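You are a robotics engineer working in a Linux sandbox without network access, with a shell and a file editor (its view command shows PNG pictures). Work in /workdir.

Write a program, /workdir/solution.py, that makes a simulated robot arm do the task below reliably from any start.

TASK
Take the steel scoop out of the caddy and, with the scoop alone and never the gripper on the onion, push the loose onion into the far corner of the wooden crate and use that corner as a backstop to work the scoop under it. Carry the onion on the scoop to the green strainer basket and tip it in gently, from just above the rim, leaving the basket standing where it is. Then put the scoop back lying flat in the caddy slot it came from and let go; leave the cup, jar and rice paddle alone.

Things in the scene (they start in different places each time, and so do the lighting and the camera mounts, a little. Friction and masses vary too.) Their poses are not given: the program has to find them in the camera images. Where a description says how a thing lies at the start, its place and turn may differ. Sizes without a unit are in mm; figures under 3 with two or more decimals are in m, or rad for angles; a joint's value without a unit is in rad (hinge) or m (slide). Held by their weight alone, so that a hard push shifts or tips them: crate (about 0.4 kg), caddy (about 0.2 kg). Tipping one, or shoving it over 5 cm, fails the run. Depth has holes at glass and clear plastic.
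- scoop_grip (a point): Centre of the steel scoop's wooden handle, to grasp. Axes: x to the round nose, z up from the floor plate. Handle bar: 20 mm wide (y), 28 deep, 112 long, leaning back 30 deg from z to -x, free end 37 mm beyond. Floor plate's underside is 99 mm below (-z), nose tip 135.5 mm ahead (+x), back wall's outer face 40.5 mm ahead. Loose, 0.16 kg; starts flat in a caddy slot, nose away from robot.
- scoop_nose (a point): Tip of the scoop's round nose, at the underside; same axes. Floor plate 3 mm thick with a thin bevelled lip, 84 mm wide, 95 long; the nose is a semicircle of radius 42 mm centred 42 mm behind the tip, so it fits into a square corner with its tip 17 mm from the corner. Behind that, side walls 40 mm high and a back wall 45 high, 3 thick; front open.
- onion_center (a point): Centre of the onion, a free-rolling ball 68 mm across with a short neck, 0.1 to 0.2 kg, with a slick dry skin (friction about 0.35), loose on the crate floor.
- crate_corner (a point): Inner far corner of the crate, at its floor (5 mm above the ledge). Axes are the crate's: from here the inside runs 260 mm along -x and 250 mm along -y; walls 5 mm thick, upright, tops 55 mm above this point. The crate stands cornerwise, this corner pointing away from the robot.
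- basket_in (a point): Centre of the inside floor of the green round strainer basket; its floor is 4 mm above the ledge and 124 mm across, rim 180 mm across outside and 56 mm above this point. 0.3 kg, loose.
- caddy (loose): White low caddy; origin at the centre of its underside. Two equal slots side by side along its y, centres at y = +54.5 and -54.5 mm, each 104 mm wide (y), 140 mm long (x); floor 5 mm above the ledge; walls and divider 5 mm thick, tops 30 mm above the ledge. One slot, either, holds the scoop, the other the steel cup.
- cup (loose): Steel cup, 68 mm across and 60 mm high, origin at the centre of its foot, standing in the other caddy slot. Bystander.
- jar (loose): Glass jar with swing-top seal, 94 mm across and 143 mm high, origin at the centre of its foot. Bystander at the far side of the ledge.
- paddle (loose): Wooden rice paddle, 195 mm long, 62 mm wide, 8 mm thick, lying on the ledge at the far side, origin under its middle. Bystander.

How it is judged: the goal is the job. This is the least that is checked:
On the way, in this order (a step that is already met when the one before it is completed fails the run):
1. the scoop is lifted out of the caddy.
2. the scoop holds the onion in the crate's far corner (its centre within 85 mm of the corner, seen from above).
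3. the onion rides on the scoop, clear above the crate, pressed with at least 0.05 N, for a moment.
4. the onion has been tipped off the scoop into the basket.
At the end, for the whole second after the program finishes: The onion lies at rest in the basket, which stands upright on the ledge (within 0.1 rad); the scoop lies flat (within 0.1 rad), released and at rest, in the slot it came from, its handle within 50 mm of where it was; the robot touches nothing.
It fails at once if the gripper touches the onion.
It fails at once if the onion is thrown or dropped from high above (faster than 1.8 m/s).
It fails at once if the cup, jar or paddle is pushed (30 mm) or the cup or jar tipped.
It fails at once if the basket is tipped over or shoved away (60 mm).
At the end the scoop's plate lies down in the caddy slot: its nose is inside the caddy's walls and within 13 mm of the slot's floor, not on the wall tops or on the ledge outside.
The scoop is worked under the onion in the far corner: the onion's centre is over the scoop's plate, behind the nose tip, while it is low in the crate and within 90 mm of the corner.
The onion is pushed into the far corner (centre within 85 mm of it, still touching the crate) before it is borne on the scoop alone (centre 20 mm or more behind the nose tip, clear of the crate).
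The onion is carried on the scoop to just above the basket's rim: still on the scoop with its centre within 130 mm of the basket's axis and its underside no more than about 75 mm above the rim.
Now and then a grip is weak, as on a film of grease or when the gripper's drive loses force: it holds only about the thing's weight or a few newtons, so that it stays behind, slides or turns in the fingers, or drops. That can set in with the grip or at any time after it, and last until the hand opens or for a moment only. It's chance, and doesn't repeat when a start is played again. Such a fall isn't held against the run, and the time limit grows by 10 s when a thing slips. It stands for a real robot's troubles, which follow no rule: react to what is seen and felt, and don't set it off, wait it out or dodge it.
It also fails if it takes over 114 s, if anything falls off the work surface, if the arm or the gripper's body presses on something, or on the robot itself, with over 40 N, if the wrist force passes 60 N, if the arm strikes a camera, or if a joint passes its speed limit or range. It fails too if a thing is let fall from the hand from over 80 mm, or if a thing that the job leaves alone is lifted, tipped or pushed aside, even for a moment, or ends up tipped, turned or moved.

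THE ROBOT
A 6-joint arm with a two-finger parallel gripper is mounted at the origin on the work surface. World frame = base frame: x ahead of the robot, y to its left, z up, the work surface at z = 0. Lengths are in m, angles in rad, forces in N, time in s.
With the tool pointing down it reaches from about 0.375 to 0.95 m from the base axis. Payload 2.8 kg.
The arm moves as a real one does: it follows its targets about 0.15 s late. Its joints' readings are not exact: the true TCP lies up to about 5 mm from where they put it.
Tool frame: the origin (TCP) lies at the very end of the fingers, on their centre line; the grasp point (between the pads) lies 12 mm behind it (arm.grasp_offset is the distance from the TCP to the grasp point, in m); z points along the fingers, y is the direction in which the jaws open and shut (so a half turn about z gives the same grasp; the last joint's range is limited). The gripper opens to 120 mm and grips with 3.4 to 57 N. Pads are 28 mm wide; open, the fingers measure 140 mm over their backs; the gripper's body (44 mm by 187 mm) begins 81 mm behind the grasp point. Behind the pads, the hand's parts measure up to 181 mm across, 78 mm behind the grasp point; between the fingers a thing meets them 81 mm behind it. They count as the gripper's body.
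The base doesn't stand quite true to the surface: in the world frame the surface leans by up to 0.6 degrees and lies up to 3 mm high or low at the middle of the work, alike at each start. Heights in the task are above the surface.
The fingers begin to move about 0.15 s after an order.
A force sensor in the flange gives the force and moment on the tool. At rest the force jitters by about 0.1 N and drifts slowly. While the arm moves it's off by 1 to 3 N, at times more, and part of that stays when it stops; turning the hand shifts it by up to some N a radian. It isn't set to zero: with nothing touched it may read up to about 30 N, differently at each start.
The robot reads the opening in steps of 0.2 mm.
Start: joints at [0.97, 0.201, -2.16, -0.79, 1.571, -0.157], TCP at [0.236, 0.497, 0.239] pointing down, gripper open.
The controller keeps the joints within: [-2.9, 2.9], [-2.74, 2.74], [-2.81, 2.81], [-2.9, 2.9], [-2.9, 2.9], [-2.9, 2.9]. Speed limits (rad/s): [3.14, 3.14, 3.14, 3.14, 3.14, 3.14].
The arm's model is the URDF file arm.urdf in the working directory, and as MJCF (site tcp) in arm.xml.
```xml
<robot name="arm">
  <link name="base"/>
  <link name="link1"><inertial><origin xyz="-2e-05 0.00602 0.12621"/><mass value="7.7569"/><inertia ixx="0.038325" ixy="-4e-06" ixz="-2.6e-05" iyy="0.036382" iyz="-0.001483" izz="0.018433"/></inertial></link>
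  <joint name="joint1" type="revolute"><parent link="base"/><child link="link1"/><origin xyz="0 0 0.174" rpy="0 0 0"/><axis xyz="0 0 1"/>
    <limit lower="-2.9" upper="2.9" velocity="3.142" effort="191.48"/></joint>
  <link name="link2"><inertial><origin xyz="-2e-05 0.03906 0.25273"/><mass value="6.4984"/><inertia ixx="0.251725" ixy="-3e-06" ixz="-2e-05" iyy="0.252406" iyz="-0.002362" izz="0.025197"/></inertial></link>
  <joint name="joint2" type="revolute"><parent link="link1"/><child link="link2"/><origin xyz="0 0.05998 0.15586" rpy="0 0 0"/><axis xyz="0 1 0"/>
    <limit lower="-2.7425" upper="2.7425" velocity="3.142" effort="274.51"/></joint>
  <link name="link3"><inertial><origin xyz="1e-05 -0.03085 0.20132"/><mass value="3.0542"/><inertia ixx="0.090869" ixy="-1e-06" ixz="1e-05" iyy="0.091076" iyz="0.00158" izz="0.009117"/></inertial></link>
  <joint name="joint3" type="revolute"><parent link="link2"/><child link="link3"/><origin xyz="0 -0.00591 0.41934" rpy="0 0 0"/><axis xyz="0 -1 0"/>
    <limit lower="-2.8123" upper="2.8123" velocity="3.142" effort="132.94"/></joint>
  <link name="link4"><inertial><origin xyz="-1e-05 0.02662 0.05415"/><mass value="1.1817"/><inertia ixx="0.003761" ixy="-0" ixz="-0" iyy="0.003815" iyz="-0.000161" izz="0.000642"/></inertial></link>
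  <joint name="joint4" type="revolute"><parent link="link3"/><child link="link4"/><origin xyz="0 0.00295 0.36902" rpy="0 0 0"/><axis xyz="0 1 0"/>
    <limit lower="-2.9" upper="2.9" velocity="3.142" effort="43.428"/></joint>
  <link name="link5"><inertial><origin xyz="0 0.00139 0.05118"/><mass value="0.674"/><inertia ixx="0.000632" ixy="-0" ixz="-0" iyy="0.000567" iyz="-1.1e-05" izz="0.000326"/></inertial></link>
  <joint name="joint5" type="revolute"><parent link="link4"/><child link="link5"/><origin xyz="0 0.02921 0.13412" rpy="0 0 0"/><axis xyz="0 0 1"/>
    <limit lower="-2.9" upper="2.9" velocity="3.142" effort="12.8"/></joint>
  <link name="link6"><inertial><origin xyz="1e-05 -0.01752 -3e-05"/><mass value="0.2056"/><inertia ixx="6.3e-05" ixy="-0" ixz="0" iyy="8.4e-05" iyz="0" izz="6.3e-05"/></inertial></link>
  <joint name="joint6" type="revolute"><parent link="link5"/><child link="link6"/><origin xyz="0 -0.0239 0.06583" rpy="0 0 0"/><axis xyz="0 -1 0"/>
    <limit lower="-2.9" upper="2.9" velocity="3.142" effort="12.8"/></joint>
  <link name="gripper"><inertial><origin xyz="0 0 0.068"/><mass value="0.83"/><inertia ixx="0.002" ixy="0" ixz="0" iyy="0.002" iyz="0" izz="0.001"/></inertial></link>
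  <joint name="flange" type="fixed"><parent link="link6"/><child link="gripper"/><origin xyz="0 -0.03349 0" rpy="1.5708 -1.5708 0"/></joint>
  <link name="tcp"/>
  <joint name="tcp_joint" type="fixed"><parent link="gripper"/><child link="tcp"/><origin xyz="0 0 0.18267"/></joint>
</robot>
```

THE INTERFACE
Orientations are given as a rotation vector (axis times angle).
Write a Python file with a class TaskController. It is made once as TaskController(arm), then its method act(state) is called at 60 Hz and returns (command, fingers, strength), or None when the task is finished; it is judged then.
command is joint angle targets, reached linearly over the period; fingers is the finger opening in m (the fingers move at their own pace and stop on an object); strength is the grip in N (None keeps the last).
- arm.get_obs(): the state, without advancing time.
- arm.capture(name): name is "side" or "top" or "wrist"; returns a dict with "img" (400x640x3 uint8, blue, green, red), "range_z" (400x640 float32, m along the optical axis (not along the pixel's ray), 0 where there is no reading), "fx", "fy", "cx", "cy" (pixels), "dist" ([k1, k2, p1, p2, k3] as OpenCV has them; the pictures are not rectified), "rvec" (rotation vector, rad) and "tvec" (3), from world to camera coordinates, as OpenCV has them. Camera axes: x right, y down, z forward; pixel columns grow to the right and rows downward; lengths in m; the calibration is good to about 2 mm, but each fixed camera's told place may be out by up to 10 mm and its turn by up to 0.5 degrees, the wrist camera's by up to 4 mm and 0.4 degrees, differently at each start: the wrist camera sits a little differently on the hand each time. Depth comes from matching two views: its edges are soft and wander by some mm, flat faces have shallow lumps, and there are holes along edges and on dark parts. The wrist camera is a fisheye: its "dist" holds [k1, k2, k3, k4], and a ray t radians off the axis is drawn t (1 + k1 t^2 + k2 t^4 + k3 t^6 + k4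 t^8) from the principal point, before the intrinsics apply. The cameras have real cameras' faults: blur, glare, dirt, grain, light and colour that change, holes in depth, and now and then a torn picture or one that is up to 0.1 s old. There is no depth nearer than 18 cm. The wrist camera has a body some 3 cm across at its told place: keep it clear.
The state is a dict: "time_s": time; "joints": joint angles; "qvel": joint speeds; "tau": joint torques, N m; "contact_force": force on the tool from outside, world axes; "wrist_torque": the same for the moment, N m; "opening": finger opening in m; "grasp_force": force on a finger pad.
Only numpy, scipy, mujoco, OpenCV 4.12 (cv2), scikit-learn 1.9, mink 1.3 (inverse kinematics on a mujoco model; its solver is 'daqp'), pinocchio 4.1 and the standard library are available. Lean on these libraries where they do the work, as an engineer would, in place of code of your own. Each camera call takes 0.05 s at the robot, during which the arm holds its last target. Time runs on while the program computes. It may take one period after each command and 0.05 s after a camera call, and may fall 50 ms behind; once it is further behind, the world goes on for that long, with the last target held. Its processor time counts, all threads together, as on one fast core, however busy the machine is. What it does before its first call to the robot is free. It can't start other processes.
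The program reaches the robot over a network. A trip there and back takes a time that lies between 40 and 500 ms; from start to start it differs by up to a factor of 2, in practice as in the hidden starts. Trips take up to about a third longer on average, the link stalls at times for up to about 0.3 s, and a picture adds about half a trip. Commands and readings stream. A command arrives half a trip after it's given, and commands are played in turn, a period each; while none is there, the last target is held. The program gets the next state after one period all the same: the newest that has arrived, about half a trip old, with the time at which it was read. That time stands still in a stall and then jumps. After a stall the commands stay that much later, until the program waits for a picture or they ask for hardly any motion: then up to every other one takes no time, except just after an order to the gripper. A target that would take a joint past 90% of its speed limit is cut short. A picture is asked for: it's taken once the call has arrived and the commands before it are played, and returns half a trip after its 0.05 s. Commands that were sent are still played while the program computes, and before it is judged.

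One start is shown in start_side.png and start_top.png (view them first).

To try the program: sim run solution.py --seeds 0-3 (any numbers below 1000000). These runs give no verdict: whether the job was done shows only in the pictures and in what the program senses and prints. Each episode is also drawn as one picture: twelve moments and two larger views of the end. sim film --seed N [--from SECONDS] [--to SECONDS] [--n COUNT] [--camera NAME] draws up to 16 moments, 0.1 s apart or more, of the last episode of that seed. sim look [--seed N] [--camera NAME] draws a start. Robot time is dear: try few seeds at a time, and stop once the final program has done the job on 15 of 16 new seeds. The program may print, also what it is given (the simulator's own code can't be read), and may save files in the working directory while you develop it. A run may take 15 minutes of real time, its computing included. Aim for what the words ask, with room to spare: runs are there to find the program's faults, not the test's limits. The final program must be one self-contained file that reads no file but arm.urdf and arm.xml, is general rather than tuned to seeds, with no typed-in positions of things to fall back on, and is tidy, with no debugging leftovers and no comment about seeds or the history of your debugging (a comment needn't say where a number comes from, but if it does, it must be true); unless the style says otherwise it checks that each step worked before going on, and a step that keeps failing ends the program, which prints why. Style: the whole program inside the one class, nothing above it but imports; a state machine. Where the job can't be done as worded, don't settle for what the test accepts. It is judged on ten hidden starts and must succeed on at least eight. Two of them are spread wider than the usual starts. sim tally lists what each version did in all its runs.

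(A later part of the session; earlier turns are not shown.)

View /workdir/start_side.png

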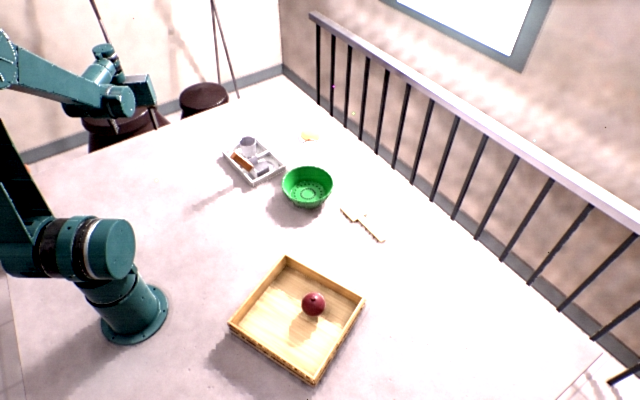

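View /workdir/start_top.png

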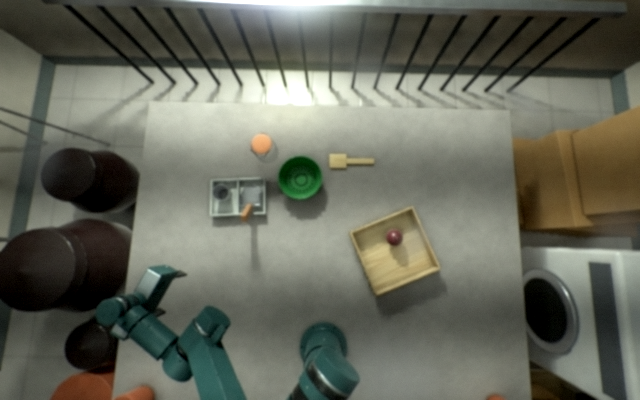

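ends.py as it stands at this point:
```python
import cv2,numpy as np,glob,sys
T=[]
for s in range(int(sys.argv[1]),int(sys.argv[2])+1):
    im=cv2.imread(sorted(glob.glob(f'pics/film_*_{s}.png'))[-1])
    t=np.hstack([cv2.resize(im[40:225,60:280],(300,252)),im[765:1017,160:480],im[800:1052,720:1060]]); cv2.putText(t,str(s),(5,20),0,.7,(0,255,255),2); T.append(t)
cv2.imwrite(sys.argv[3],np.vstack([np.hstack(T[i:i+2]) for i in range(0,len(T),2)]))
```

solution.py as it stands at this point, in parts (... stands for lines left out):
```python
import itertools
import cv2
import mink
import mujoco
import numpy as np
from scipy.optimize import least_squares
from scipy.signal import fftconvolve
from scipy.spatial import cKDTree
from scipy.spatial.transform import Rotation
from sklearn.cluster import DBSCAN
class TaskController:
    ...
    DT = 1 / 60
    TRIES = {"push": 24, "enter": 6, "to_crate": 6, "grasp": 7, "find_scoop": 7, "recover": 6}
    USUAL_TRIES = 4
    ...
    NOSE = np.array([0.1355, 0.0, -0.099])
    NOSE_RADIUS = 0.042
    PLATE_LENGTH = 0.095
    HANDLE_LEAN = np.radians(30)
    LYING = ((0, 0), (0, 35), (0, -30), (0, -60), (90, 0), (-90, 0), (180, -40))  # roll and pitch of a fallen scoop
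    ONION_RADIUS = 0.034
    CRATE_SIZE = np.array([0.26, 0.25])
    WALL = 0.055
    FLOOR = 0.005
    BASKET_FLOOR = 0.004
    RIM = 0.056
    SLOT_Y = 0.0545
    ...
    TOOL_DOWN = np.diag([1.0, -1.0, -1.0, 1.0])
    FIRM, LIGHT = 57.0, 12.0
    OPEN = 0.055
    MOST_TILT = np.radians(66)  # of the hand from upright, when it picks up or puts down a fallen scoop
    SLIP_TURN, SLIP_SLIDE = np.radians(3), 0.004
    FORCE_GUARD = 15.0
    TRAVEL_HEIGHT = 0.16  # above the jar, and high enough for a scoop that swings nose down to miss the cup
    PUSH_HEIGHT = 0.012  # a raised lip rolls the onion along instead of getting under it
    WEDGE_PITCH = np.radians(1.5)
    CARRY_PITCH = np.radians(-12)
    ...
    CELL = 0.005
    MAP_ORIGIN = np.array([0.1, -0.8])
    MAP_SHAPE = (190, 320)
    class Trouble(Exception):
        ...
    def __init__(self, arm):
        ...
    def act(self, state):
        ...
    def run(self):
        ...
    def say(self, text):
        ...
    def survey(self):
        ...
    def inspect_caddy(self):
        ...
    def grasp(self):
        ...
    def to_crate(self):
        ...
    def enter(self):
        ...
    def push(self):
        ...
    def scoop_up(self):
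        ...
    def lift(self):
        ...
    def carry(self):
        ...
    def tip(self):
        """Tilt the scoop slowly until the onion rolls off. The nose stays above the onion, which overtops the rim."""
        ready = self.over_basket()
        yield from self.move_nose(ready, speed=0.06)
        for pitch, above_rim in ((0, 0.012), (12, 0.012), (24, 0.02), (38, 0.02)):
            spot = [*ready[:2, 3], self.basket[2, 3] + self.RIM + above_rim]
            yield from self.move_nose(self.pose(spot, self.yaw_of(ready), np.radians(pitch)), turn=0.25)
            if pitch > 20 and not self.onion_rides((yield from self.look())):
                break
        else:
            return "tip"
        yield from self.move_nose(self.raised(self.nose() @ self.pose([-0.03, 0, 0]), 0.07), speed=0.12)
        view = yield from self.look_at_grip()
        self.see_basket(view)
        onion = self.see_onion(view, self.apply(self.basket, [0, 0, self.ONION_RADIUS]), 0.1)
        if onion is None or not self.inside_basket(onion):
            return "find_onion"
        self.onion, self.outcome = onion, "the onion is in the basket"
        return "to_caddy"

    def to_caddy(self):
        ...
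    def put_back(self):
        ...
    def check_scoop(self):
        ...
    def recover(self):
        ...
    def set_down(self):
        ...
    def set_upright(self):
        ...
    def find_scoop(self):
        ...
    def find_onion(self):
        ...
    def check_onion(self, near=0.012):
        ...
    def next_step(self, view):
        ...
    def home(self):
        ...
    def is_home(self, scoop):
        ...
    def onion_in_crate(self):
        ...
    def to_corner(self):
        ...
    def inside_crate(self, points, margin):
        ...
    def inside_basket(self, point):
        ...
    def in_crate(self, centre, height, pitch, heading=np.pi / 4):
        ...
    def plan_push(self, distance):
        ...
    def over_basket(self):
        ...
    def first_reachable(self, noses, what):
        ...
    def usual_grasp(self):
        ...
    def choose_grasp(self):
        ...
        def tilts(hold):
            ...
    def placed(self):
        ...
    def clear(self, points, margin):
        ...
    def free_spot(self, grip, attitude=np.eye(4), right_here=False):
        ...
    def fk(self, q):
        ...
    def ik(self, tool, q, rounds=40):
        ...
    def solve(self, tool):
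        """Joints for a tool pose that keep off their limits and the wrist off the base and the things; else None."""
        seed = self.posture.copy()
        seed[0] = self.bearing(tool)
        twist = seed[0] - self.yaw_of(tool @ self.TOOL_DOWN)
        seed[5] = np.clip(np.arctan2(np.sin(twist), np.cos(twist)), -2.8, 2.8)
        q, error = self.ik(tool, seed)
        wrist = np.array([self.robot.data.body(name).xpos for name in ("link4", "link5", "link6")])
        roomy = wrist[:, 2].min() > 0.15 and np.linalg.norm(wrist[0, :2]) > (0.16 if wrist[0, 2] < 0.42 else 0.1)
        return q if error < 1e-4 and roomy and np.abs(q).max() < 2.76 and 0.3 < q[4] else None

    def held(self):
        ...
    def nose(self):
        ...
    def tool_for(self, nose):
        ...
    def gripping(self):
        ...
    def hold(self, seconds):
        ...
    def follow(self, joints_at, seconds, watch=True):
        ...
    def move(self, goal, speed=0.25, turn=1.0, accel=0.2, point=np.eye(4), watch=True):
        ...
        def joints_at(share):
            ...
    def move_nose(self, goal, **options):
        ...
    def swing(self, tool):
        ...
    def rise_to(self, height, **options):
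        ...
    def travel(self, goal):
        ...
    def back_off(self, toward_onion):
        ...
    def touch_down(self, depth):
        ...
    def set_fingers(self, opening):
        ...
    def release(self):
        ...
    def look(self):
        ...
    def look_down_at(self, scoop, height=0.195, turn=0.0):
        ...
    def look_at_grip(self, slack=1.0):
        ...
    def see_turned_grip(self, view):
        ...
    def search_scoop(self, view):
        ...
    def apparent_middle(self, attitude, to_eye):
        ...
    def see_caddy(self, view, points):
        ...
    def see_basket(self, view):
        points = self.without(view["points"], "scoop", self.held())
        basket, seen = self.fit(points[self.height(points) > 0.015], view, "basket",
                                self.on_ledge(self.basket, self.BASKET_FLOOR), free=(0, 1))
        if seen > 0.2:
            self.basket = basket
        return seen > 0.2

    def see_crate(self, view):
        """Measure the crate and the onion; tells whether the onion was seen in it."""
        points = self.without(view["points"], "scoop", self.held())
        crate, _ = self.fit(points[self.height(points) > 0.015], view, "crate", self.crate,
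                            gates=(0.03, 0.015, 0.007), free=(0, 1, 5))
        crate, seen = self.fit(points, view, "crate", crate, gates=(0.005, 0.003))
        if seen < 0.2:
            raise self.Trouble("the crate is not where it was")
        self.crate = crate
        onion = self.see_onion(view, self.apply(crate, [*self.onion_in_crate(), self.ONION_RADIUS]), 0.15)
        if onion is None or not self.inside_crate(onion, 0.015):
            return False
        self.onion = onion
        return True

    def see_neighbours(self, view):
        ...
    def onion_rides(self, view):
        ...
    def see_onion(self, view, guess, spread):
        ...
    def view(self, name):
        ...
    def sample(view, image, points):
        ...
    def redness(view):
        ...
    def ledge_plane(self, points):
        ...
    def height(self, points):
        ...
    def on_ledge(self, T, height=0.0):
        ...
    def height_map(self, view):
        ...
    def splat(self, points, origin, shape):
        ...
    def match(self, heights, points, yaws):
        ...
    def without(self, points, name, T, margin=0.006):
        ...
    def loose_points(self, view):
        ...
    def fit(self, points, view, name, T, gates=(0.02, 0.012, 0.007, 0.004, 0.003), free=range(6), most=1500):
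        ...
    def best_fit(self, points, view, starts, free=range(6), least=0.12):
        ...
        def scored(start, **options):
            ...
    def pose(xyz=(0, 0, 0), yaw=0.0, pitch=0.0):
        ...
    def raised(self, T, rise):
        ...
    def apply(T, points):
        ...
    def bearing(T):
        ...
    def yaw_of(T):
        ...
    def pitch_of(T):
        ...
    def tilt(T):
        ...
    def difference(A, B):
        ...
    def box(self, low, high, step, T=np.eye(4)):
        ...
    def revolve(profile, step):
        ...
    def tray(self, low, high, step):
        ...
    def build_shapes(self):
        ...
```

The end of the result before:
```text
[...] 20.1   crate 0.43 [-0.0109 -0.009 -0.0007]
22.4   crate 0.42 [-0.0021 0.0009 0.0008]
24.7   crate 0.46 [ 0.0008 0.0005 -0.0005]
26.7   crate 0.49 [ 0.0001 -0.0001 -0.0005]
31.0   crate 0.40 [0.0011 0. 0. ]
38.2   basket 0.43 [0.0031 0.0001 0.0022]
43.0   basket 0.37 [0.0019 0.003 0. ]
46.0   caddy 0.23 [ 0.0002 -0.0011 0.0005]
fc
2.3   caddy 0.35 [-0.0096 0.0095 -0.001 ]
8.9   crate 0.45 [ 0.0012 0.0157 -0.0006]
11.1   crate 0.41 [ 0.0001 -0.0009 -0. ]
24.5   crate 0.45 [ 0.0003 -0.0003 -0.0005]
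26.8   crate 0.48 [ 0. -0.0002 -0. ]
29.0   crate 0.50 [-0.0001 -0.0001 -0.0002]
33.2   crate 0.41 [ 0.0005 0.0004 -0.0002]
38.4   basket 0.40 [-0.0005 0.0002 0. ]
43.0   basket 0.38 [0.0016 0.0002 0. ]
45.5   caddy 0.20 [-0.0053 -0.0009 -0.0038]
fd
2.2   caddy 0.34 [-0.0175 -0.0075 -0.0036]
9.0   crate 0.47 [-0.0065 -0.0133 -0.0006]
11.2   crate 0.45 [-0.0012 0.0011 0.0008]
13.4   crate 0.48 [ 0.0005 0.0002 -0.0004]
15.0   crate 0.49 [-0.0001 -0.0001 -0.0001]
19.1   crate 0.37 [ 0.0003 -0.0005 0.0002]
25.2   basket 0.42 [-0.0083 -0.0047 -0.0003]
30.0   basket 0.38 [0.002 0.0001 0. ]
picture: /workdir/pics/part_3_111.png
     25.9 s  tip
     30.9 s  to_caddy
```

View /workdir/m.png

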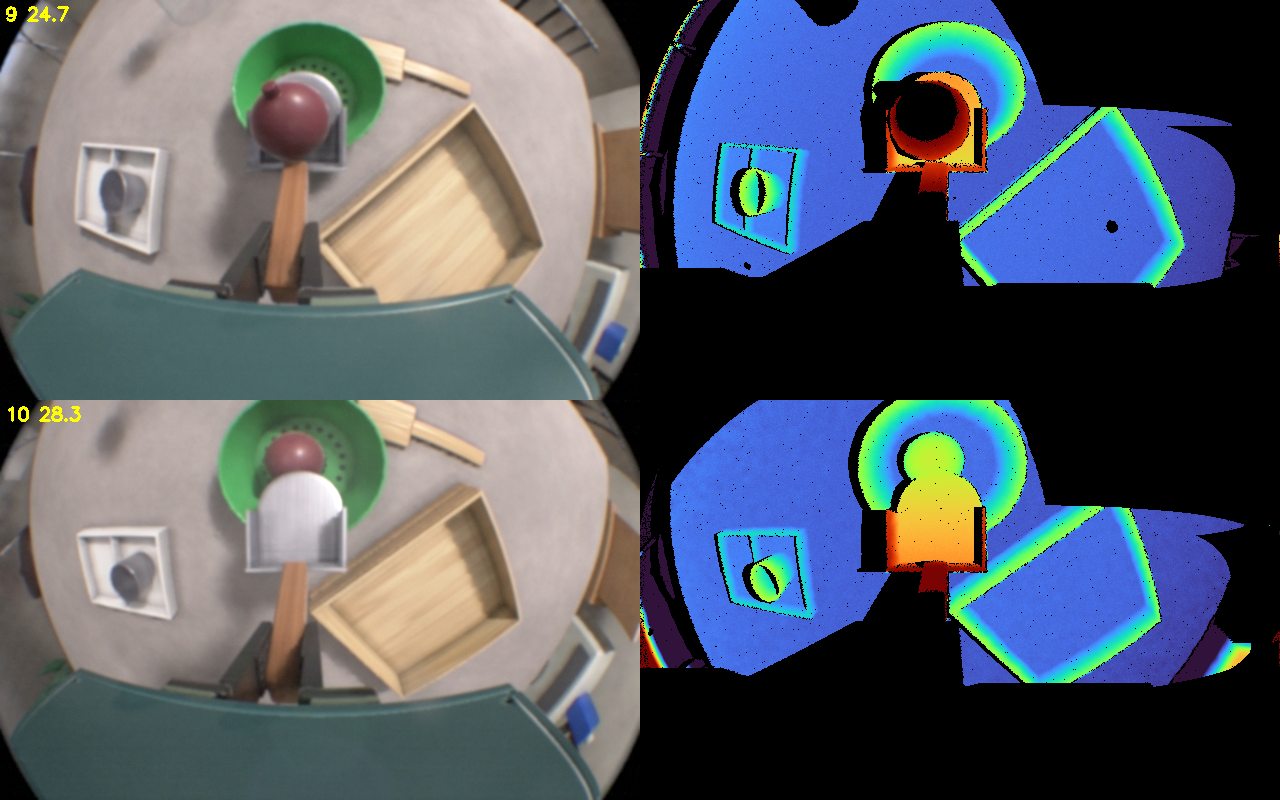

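```bash
cd /workdir; cat > t8.py <<'E'
from solution import *
import pickle,glob
np.set_printoptions(precision=1,suppress=True)
class A:
    grasp_offset=.0115
    def capture(a,n): return a.shot
arm=A(); c=TaskController(arm)
for key,t in[('0cb55d28_19984',5),('6db8',7),('e6e4',10),('cb8f',9),('79139272_20896',12),('79139272_21026',14),('38ac',4),('6bd6',12),('c186',6)]:
    L,tr,said=pickle.load(open(glob.glob(f'data/{key}*')[0],'rb')); k=L[2][3]; out=[]
    for i in(1,-1):
        arm.shot=L[i][1]; v=c.view('wrist'); c.caddy=k['caddy']; c.slot=k['slot']; P=v['points']; c.see_caddy(v,P); h=c.height(P)
        S,_=c.fit(P[h>.034],v,'scoop',c.caddy@c.slot,free=(0,1,5)); U,_=c.fit(P[h>.04],v,'cup',c.placed()['cup'],gates=(.035,.02,.01,.005),free=(0,1))
        out.append((S,U,c.caddy))
    print(key[:4],'tally',t,*[(n,(b-a)[:2,3]*1e3,round(float(np.degrees(c.yaw_of(b)-c.yaw_of(a))),1)) for n,a,b in zip(('scoop','cup','caddy'),*out)])
E
python t8.py; sim film --seed 111 --from 27.3 --to 28.9 --n 16 --camera wrist
```

```text
picture: /workdir/pics/part_4_111.png
Traceback (most recent call last):
  File "/workdir/t8.py", line 12, in <module>
    S,_=c.fit(P[h>.034],v,'scoop',c.caddy@c.slot,free=(0,1,5)); U,_=c.fit(P[h>.04],v,'cup',c.placed()['cup'],gates=(.035,.02,.01,.005),free=(0,1))
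                                                                                           ~~~~~~~~^^
  File "/workdir/solution.py", line 513, in placed
    return {"crate": self.crate, "caddy": self.caddy, "basket": self.basket, "cup": cup}
                     ^^^^^^^^^^
AttributeError: 'TaskController' object has no attribute 'crate'
```

```bash
cd /workdir; sed -i "s/c.caddy=k\['caddy'\];/c.caddy=k['caddy']; c.crate=c.basket=None;/" t8.py; python t8.py
```

View /workdir/pics/part_4_111.png

```text
0cb5 tally 5 ('scoop', array([-5.4, -0.8]), -1.0) ('cup', array([-0.6,  0.7]), -0.1) ('caddy', array([ 0.1, -0.6]), -0.1)
6db8 tally 7 ('scoop', array([-3.8, -2.6]), -2.5) ('cup', array([-0.1,  0.1]), -0.1) ('caddy', array([-0. , -0.5]), -0.1)
e6e4 tally 10 ('scoop', array([-8.6,  4.4]), -3.2) ('cup', array([ 0. , -0.2]), 0.1) ('caddy', array([0.1, 0.1]), 0.1)
cb8f tally 9 ('scoop', array([ 3.6, -5.6]), 2.1) ('cup', array([0.2, 0. ]), -0.1) ('caddy', array([ 0.3, -0.2]), -0.1)
7913 tally 12 ('scoop', array([-4.8, -8.3]), 2.2) ('cup', array([-0.2,  0.4]), 0.0) ('caddy', array([ 0.2, -0.1]), 0.0)
7913 tally 14 ('scoop', array([-8.9, -7.9]), 1.9) ('cup', array([0.1, 0.2]), -0.0) ('caddy', array([ 0.5, -0.1]), -0.0)
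38ac tally 4 ('scoop', array([-2.1, -0.4]), -1.0) ('cup', array([-0.1,  0.3]), 0.1) ('caddy', array([0. , 0.1]), 0.1)
6bd6 tally 12 ('scoop', array([-10.6,   5.1]), -2.3) ('cup', array([ 0.4, -0.1]), 0.1) ('caddy', array([-0.1, -0.3]), 0.1)
c186 tally 6 ('scoop', array([-2.7,  5. ]), -1.3) ('cup', array([ 0.2, -0.1]), -0.1) ('caddy', array([-0.2,  0.3]), -0.1)
```

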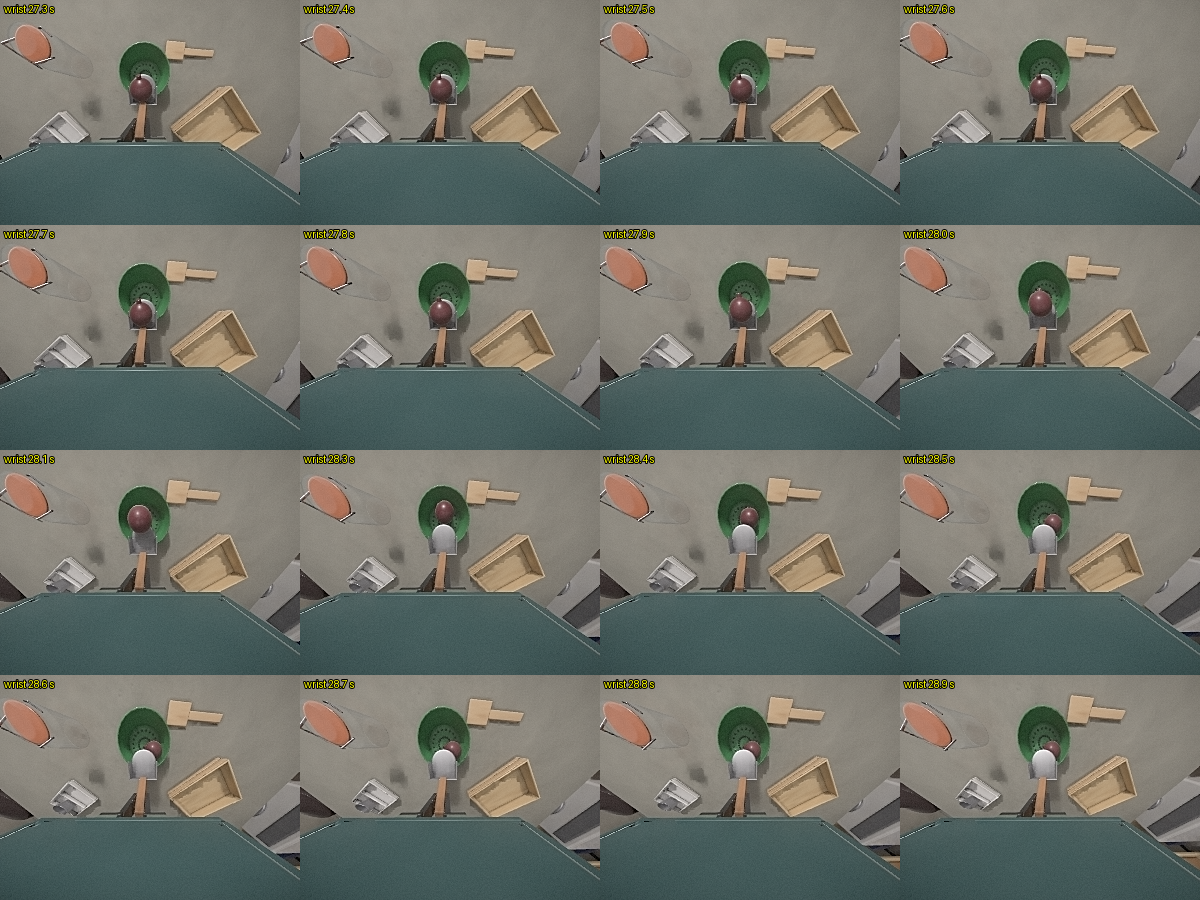

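```bash
cd /workdir; python - <<'E'
s=open('solution.py').read()
def rep(a,b):
    global s
    assert s.count(a)==1,a
    s=s.replace(a,b)
rep('''        """Tilt the scoop slowly until the onion rolls off. The nose stays above the onion, which overtops the rim."""
''','''        """Tilt the scoop slowly about its nose, just above the rim, until the onion rolls off.

        The nose sinks no further once the onion can roll: in the basket the onion overtops the rim and would be pressed.
        """
'''.replace("in the basket the onion overtops the rim and would be pressed","lying in the basket, it overtops the rim and would be pressed"))
rep("((0, 0.012), (12, 0.012), (24, 0.02), (38, 0.02))","((0, 0.009), (5, 0.002), (14, 0.002), (25, 0.002), (38, 0.002))")
rep("""np.radians(pitch)), turn=0.25)
            if pitch > 20 and""","""np.radians(pitch)), turn=0.18)
            if pitch > 10 and""")
rep("""        yield from self.move_nose(self.raised(self.nose() @ self.pose([-0.03, 0, 0]), 0.07), speed=0.12)
""","""        yield from self.move_nose(self.raised(self.nose() @ self.pose([-0.045, 0, 0]), 0.07), speed=0.1)
""")
rep("""        points = self.without(view["points"], "scoop", self.held())
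        basket, seen""","""        points = self.without(view["points"], "scoop", self.held())
        self.ledge = self.ledge_plane(points)
        basket, seen""")
s=s.replace("""        seed = self.posture.copy()
        seed[0] = self.bearing(tool)
        twist = seed[0] - self""","""        guess = self.posture.copy()
        guess[0] = self.bearing(tool)
        twist = guess[0] - self""").replace("        seed[5] =","        guess[5] =").replace("self.ik(tool, seed)","self.ik(tool, guess)")
open('solution.py','w').write(s)
E
awk 'length>120{print NR": "length}' solution.py; grep -n seed solution.py; sed -n '/def tip/,/def to_caddy/p' solution.py
```

```text
258: 121
    def tip(self):
        """Tilt the scoop slowly about its nose, just above the rim, until the onion rolls off.

        The nose sinks no further once the onion can roll: lying in the basket, it overtops the rim and would be pressed.
        """
        ready = self.over_basket()
        yield from self.move_nose(ready, speed=0.06)
        for pitch, above_rim in ((0, 0.009), (5, 0.002), (14, 0.002), (25, 0.002), (38, 0.002)):
            spot = [*ready[:2, 3], self.basket[2, 3] + self.RIM + above_rim]
            yield from self.move_nose(self.pose(spot, self.yaw_of(ready), np.radians(pitch)), turn=0.18)
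            if pitch > 10 and not self.onion_rides((yield from self.look())):
                break
        else:
            return "tip"
        yield from self.move_nose(self.raised(self.nose() @ self.pose([-0.045, 0, 0]), 0.07), speed=0.1)
        view = yield from self.look_at_grip()
        self.see_basket(view)
        onion = self.see_onion(view, self.apply(self.basket, [0, 0, self.ONION_RADIUS]), 0.1)
        if onion is None or not self.inside_basket(onion):
            return "find_onion"
        self.onion, self.outcome = onion, "the onion is in the basket"
        return "to_caddy"

    def to_caddy(self):
```

```bash
cd /workdir; sed -i 's/The nose sinks no further once the onion can roll: lying in the basket, it overtops the rim and would be pressed./The nose sinks no further once the onion can roll: in the basket it overtops the rim and would be pressed./' solution.py; md5sum solution.py; sim run solution.py --seeds 201-204 > r1.txt; grep -E "seed|peaks|trouble|finished|giving|rror|find_|recover" r1.txt; sim tally | tail -1
```

```text
aee812eb1232931e7cd0e03a2adf737b  solution.py
seed 201: ran (40.32 s, 0.62 s of it while the program computed)
  peaks (forces smoothed over 0.04 s; joint_speed as a share of its limit): {'wrist_N': 7.55, 'joint_speed': 0.47}
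     39.0 s  finished: the scoop is back in its slot and the onion is in the basket
seed 202: ran (42.3 s, 0.6 s of it while the program computed)
  peaks (forces smoothed over 0.04 s; joint_speed as a share of its limit): {'wrist_N': 7.39, 'joint_speed': 0.33}
     40.9 s  finished: the scoop is back in its slot and the onion is in the basket
seed 203: ran (41.46 s, 0.59 s of it while the program computed)
  peaks (forces smoothed over 0.04 s; joint_speed as a share of its limit): {'wrist_N': 7.51, 'joint_speed': 0.37}
     40.1 s  finished: the scoop is back in its slot and the onion is in the basket
seed 204: ran (43.92 s, 0.72 s of it while the program computed)
  peaks (forces smoothed over 0.04 s; joint_speed as a share of its limit): {'wrist_N': 5.82, 'joint_speed': 0.35}
     42.5 s  finished: the scoop is back in its slot and the onion is in the basket
seed 201 drawn, picture: /workdir/pics/film_47_201.png
seed 202 drawn, picture: /workdir/pics/film_47_202.png
seed 203 drawn, picture: /workdir/pics/film_47_203.png
seed 204 drawn, picture: /workdir/pics/film_47_204.png
version 18, solution.py as it stands: 4 runs, on seeds 201-204; peak wrist force 8 N, highest fall 82 mm, largest shift of a thing to be left alone 8 mm
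```

```bash
cd /workdir; sim run solution.py --seeds 205-216 > r2.txt; grep -E "seed.*(ran|fail)|peaks|trouble|finished|giving|rror|find_|recover" r2.txt; grep -c "  scoop_up" r1.txt r2.txt; sim tally | tail -1; python ends.py 201 208 m.png; python ends.py 209 216 m1.png; md5sum solution.py
```

View /workdir/m.png

View /workdir/m1.png

```text
seed 205: ran (39.83 s, 0.55 s of it while the program computed)
  peaks (forces smoothed over 0.04 s; joint_speed as a share of its limit): {'wrist_N': 8.81, 'joint_speed': 0.33}
     38.5 s  finished: the scoop is back in its slot and the onion is in the basket
seed 206: ran (39.67 s, 0.61 s of it while the program computed)
  peaks (forces smoothed over 0.04 s; joint_speed as a share of its limit): {'wrist_N': 9.2, 'joint_speed': 0.3}
     38.3 s  finished: the scoop is back in its slot and the onion is in the basket
seed 207: ran (41.69 s, 0.65 s of it while the program computed)
  peaks (forces smoothed over 0.04 s; joint_speed as a share of its limit): {'wrist_N': 7.71, 'joint_speed': 0.47}
     40.3 s  finished: the scoop is back in its slot and the onion is in the basket
seed 208: ran (41.53 s, 0.65 s of it while the program computed)
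  peaks (forces smoothed over 0.04 s; joint_speed as a share of its limit): {'wrist_N': 8.55, 'joint_speed': 0.3}
     40.1 s  finished: the scoop is back in its slot and the onion is in the basket
seed 209: ran (40.43 s, 0.61 s of it while the program computed)
  peaks (forces smoothed over 0.04 s; joint_speed as a share of its limit): {'wrist_N': 7.61, 'joint_speed': 0.4}
     39.1 s  finished: the scoop is back in its slot and the onion is in the basket
seed 210: ran (42.54 s, 0.65 s of it while the program computed)
  peaks (forces smoothed over 0.04 s; joint_speed as a share of its limit): {'wrist_N': 6.17, 'joint_speed': 0.33}
     41.2 s  finished: the scoop is back in its slot and the onion is in the basket
seed 211: ran (41.18 s, 0.6 s of it while the program computed)
  peaks (forces smoothed over 0.04 s; joint_speed as a share of its limit): {'wrist_N': 8.32, 'joint_speed': 0.3}
     39.8 s  finished: the scoop is back in its slot and the onion is in the basket
seed 212: ran (43.48 s, 0.72 s of it while the program computed)
  peaks (forces smoothed over 0.04 s; joint_speed as a share of its limit): {'wrist_N': 5.42, 'joint_speed': 0.33}
     42.1 s  finished: the scoop is back in its slot and the onion is in the basket
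seed 213: ran (41.17 s, 0.68 s of it while the program computed)
  peaks (forces smoothed over 0.04 s; joint_speed as a share of its limit): {'wrist_N': 9.42, 'joint_speed': 0.35}
     39.8 s  finished: the scoop is back in its slot and the onion is in the basket
seed 214: ran (42.37 s, 0.62 s of it while the program computed)
  peaks (forces smoothed over 0.04 s; joint_speed as a share of its limit): {'wrist_N': 10.04, 'joint_speed': 0.35}
     41.0 s  finished: the scoop is back in its slot and the onion is in the basket
seed 215: ran (42.63 s, 0.67 s of it while the program computed)
  peaks (forces smoothed over 0.04 s; joint_speed as a share of its limit): {'wrist_N': 7.62, 'joint_speed': 0.44}
     41.2 s  finished: the scoop is back in its slot and the onion is in the basket
seed 216: ran (42.88 s, 0.59 s of it while the program computed)
  peaks (forces smoothed over 0.04 s; joint_speed as a share of its limit): {'wrist_N': 9.19, 'joint_speed': 0.41}
     41.5 s  finished: the scoop is back in its slot and the onion is in the basket
r1.txt:4
r2.txt:12
version 18, solution.py as it stands: 16 runs, on seeds 201-216; peak wrist force 10 N, highest fall 85 mm, largest shift of a thing to be left alone 13 mm
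aee812eb1232931e7cd0e03a2adf737b  solution.py
```

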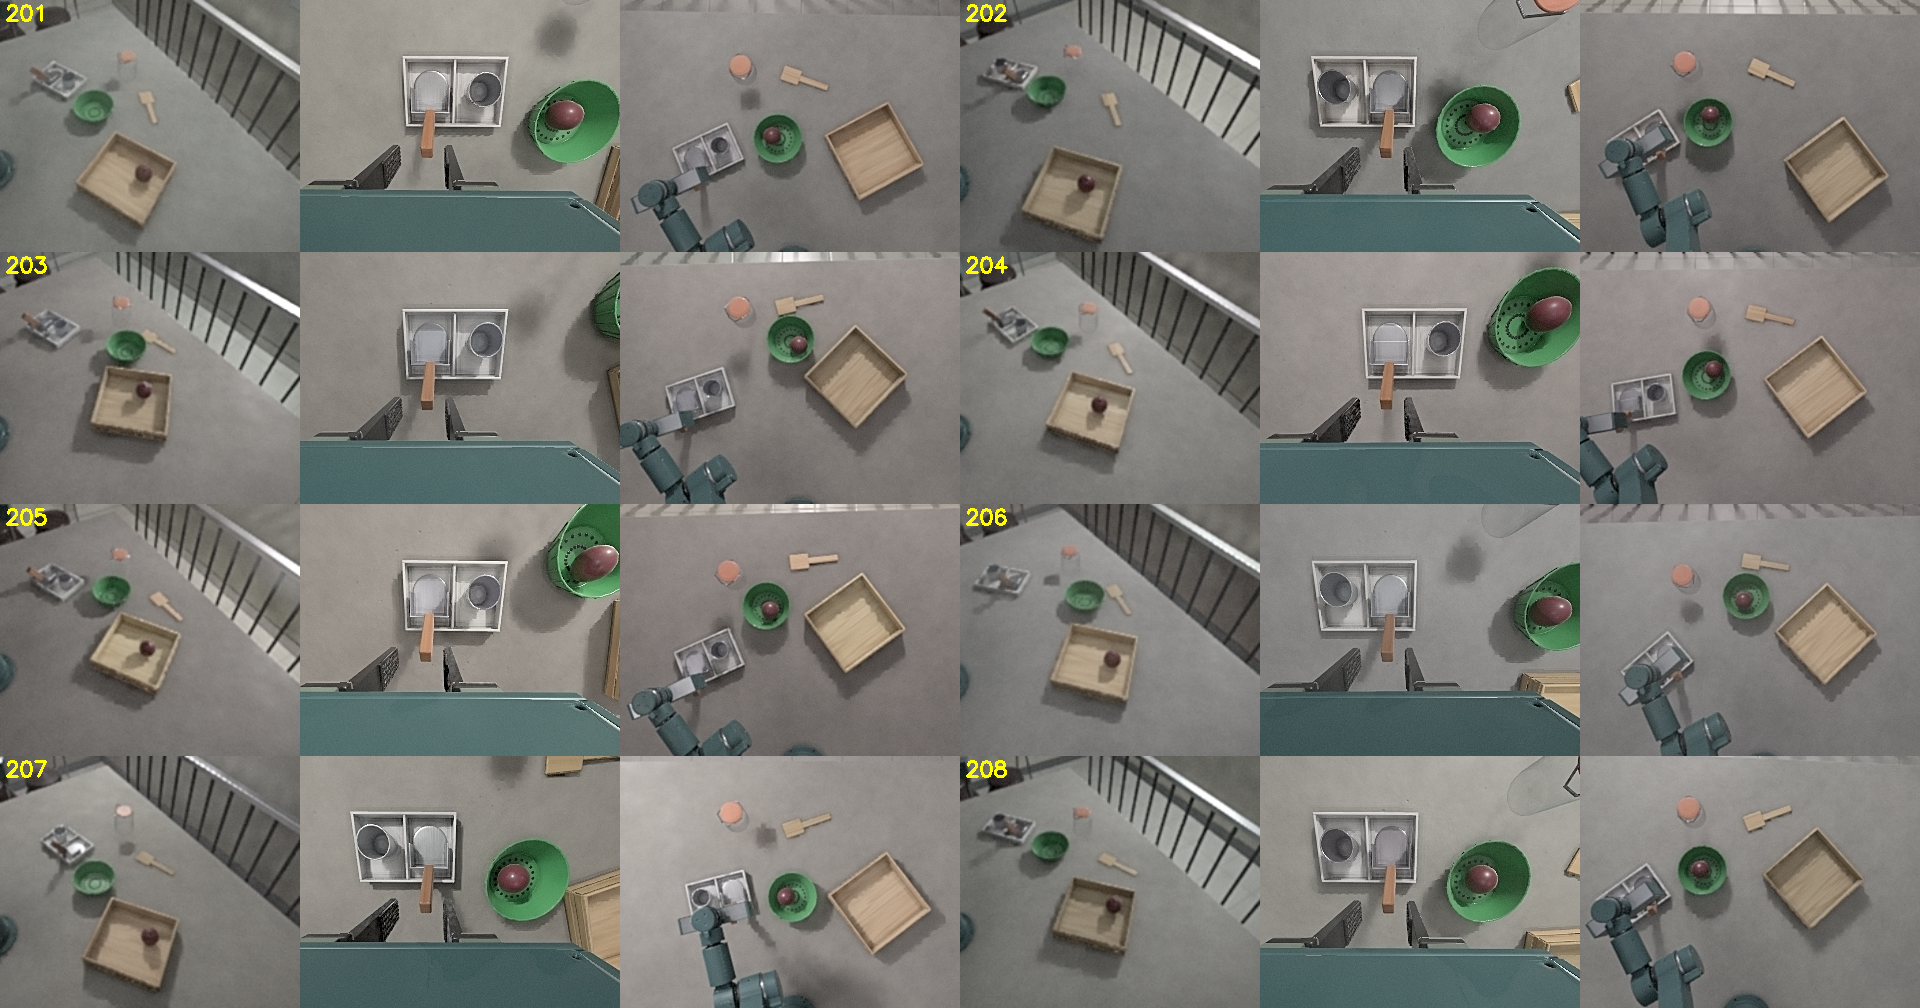

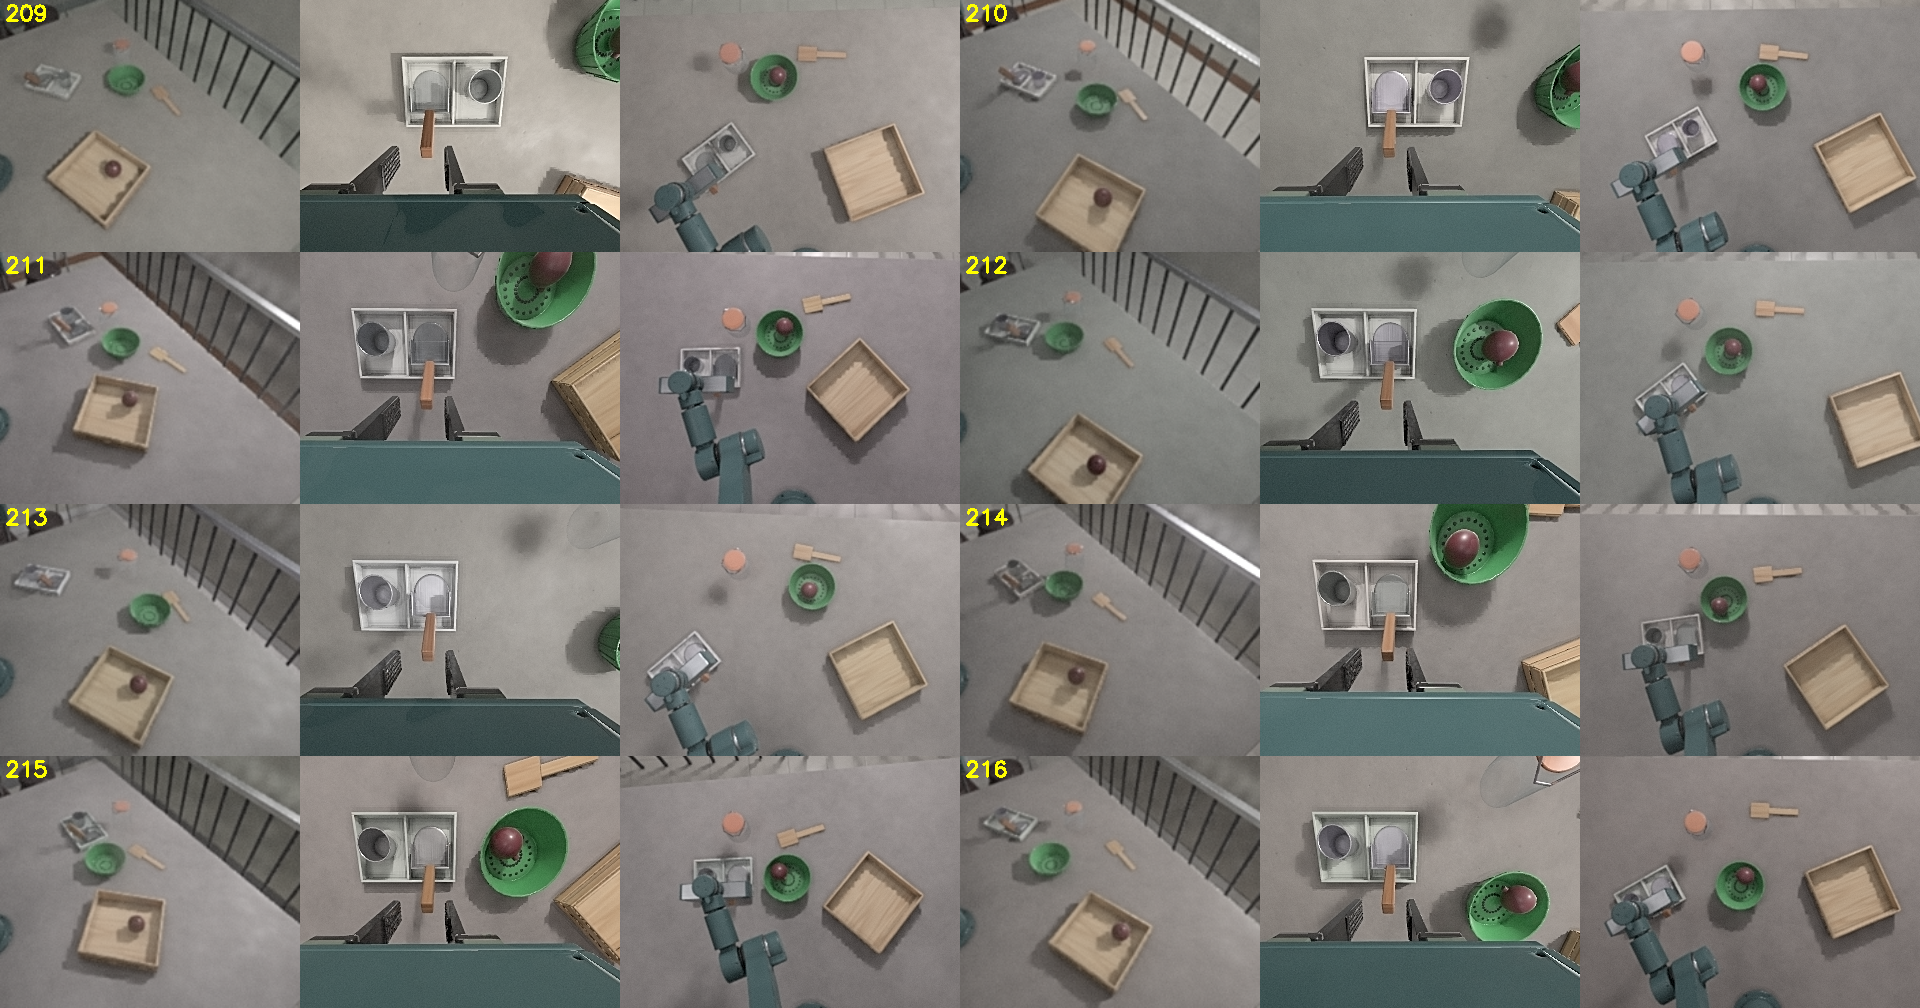

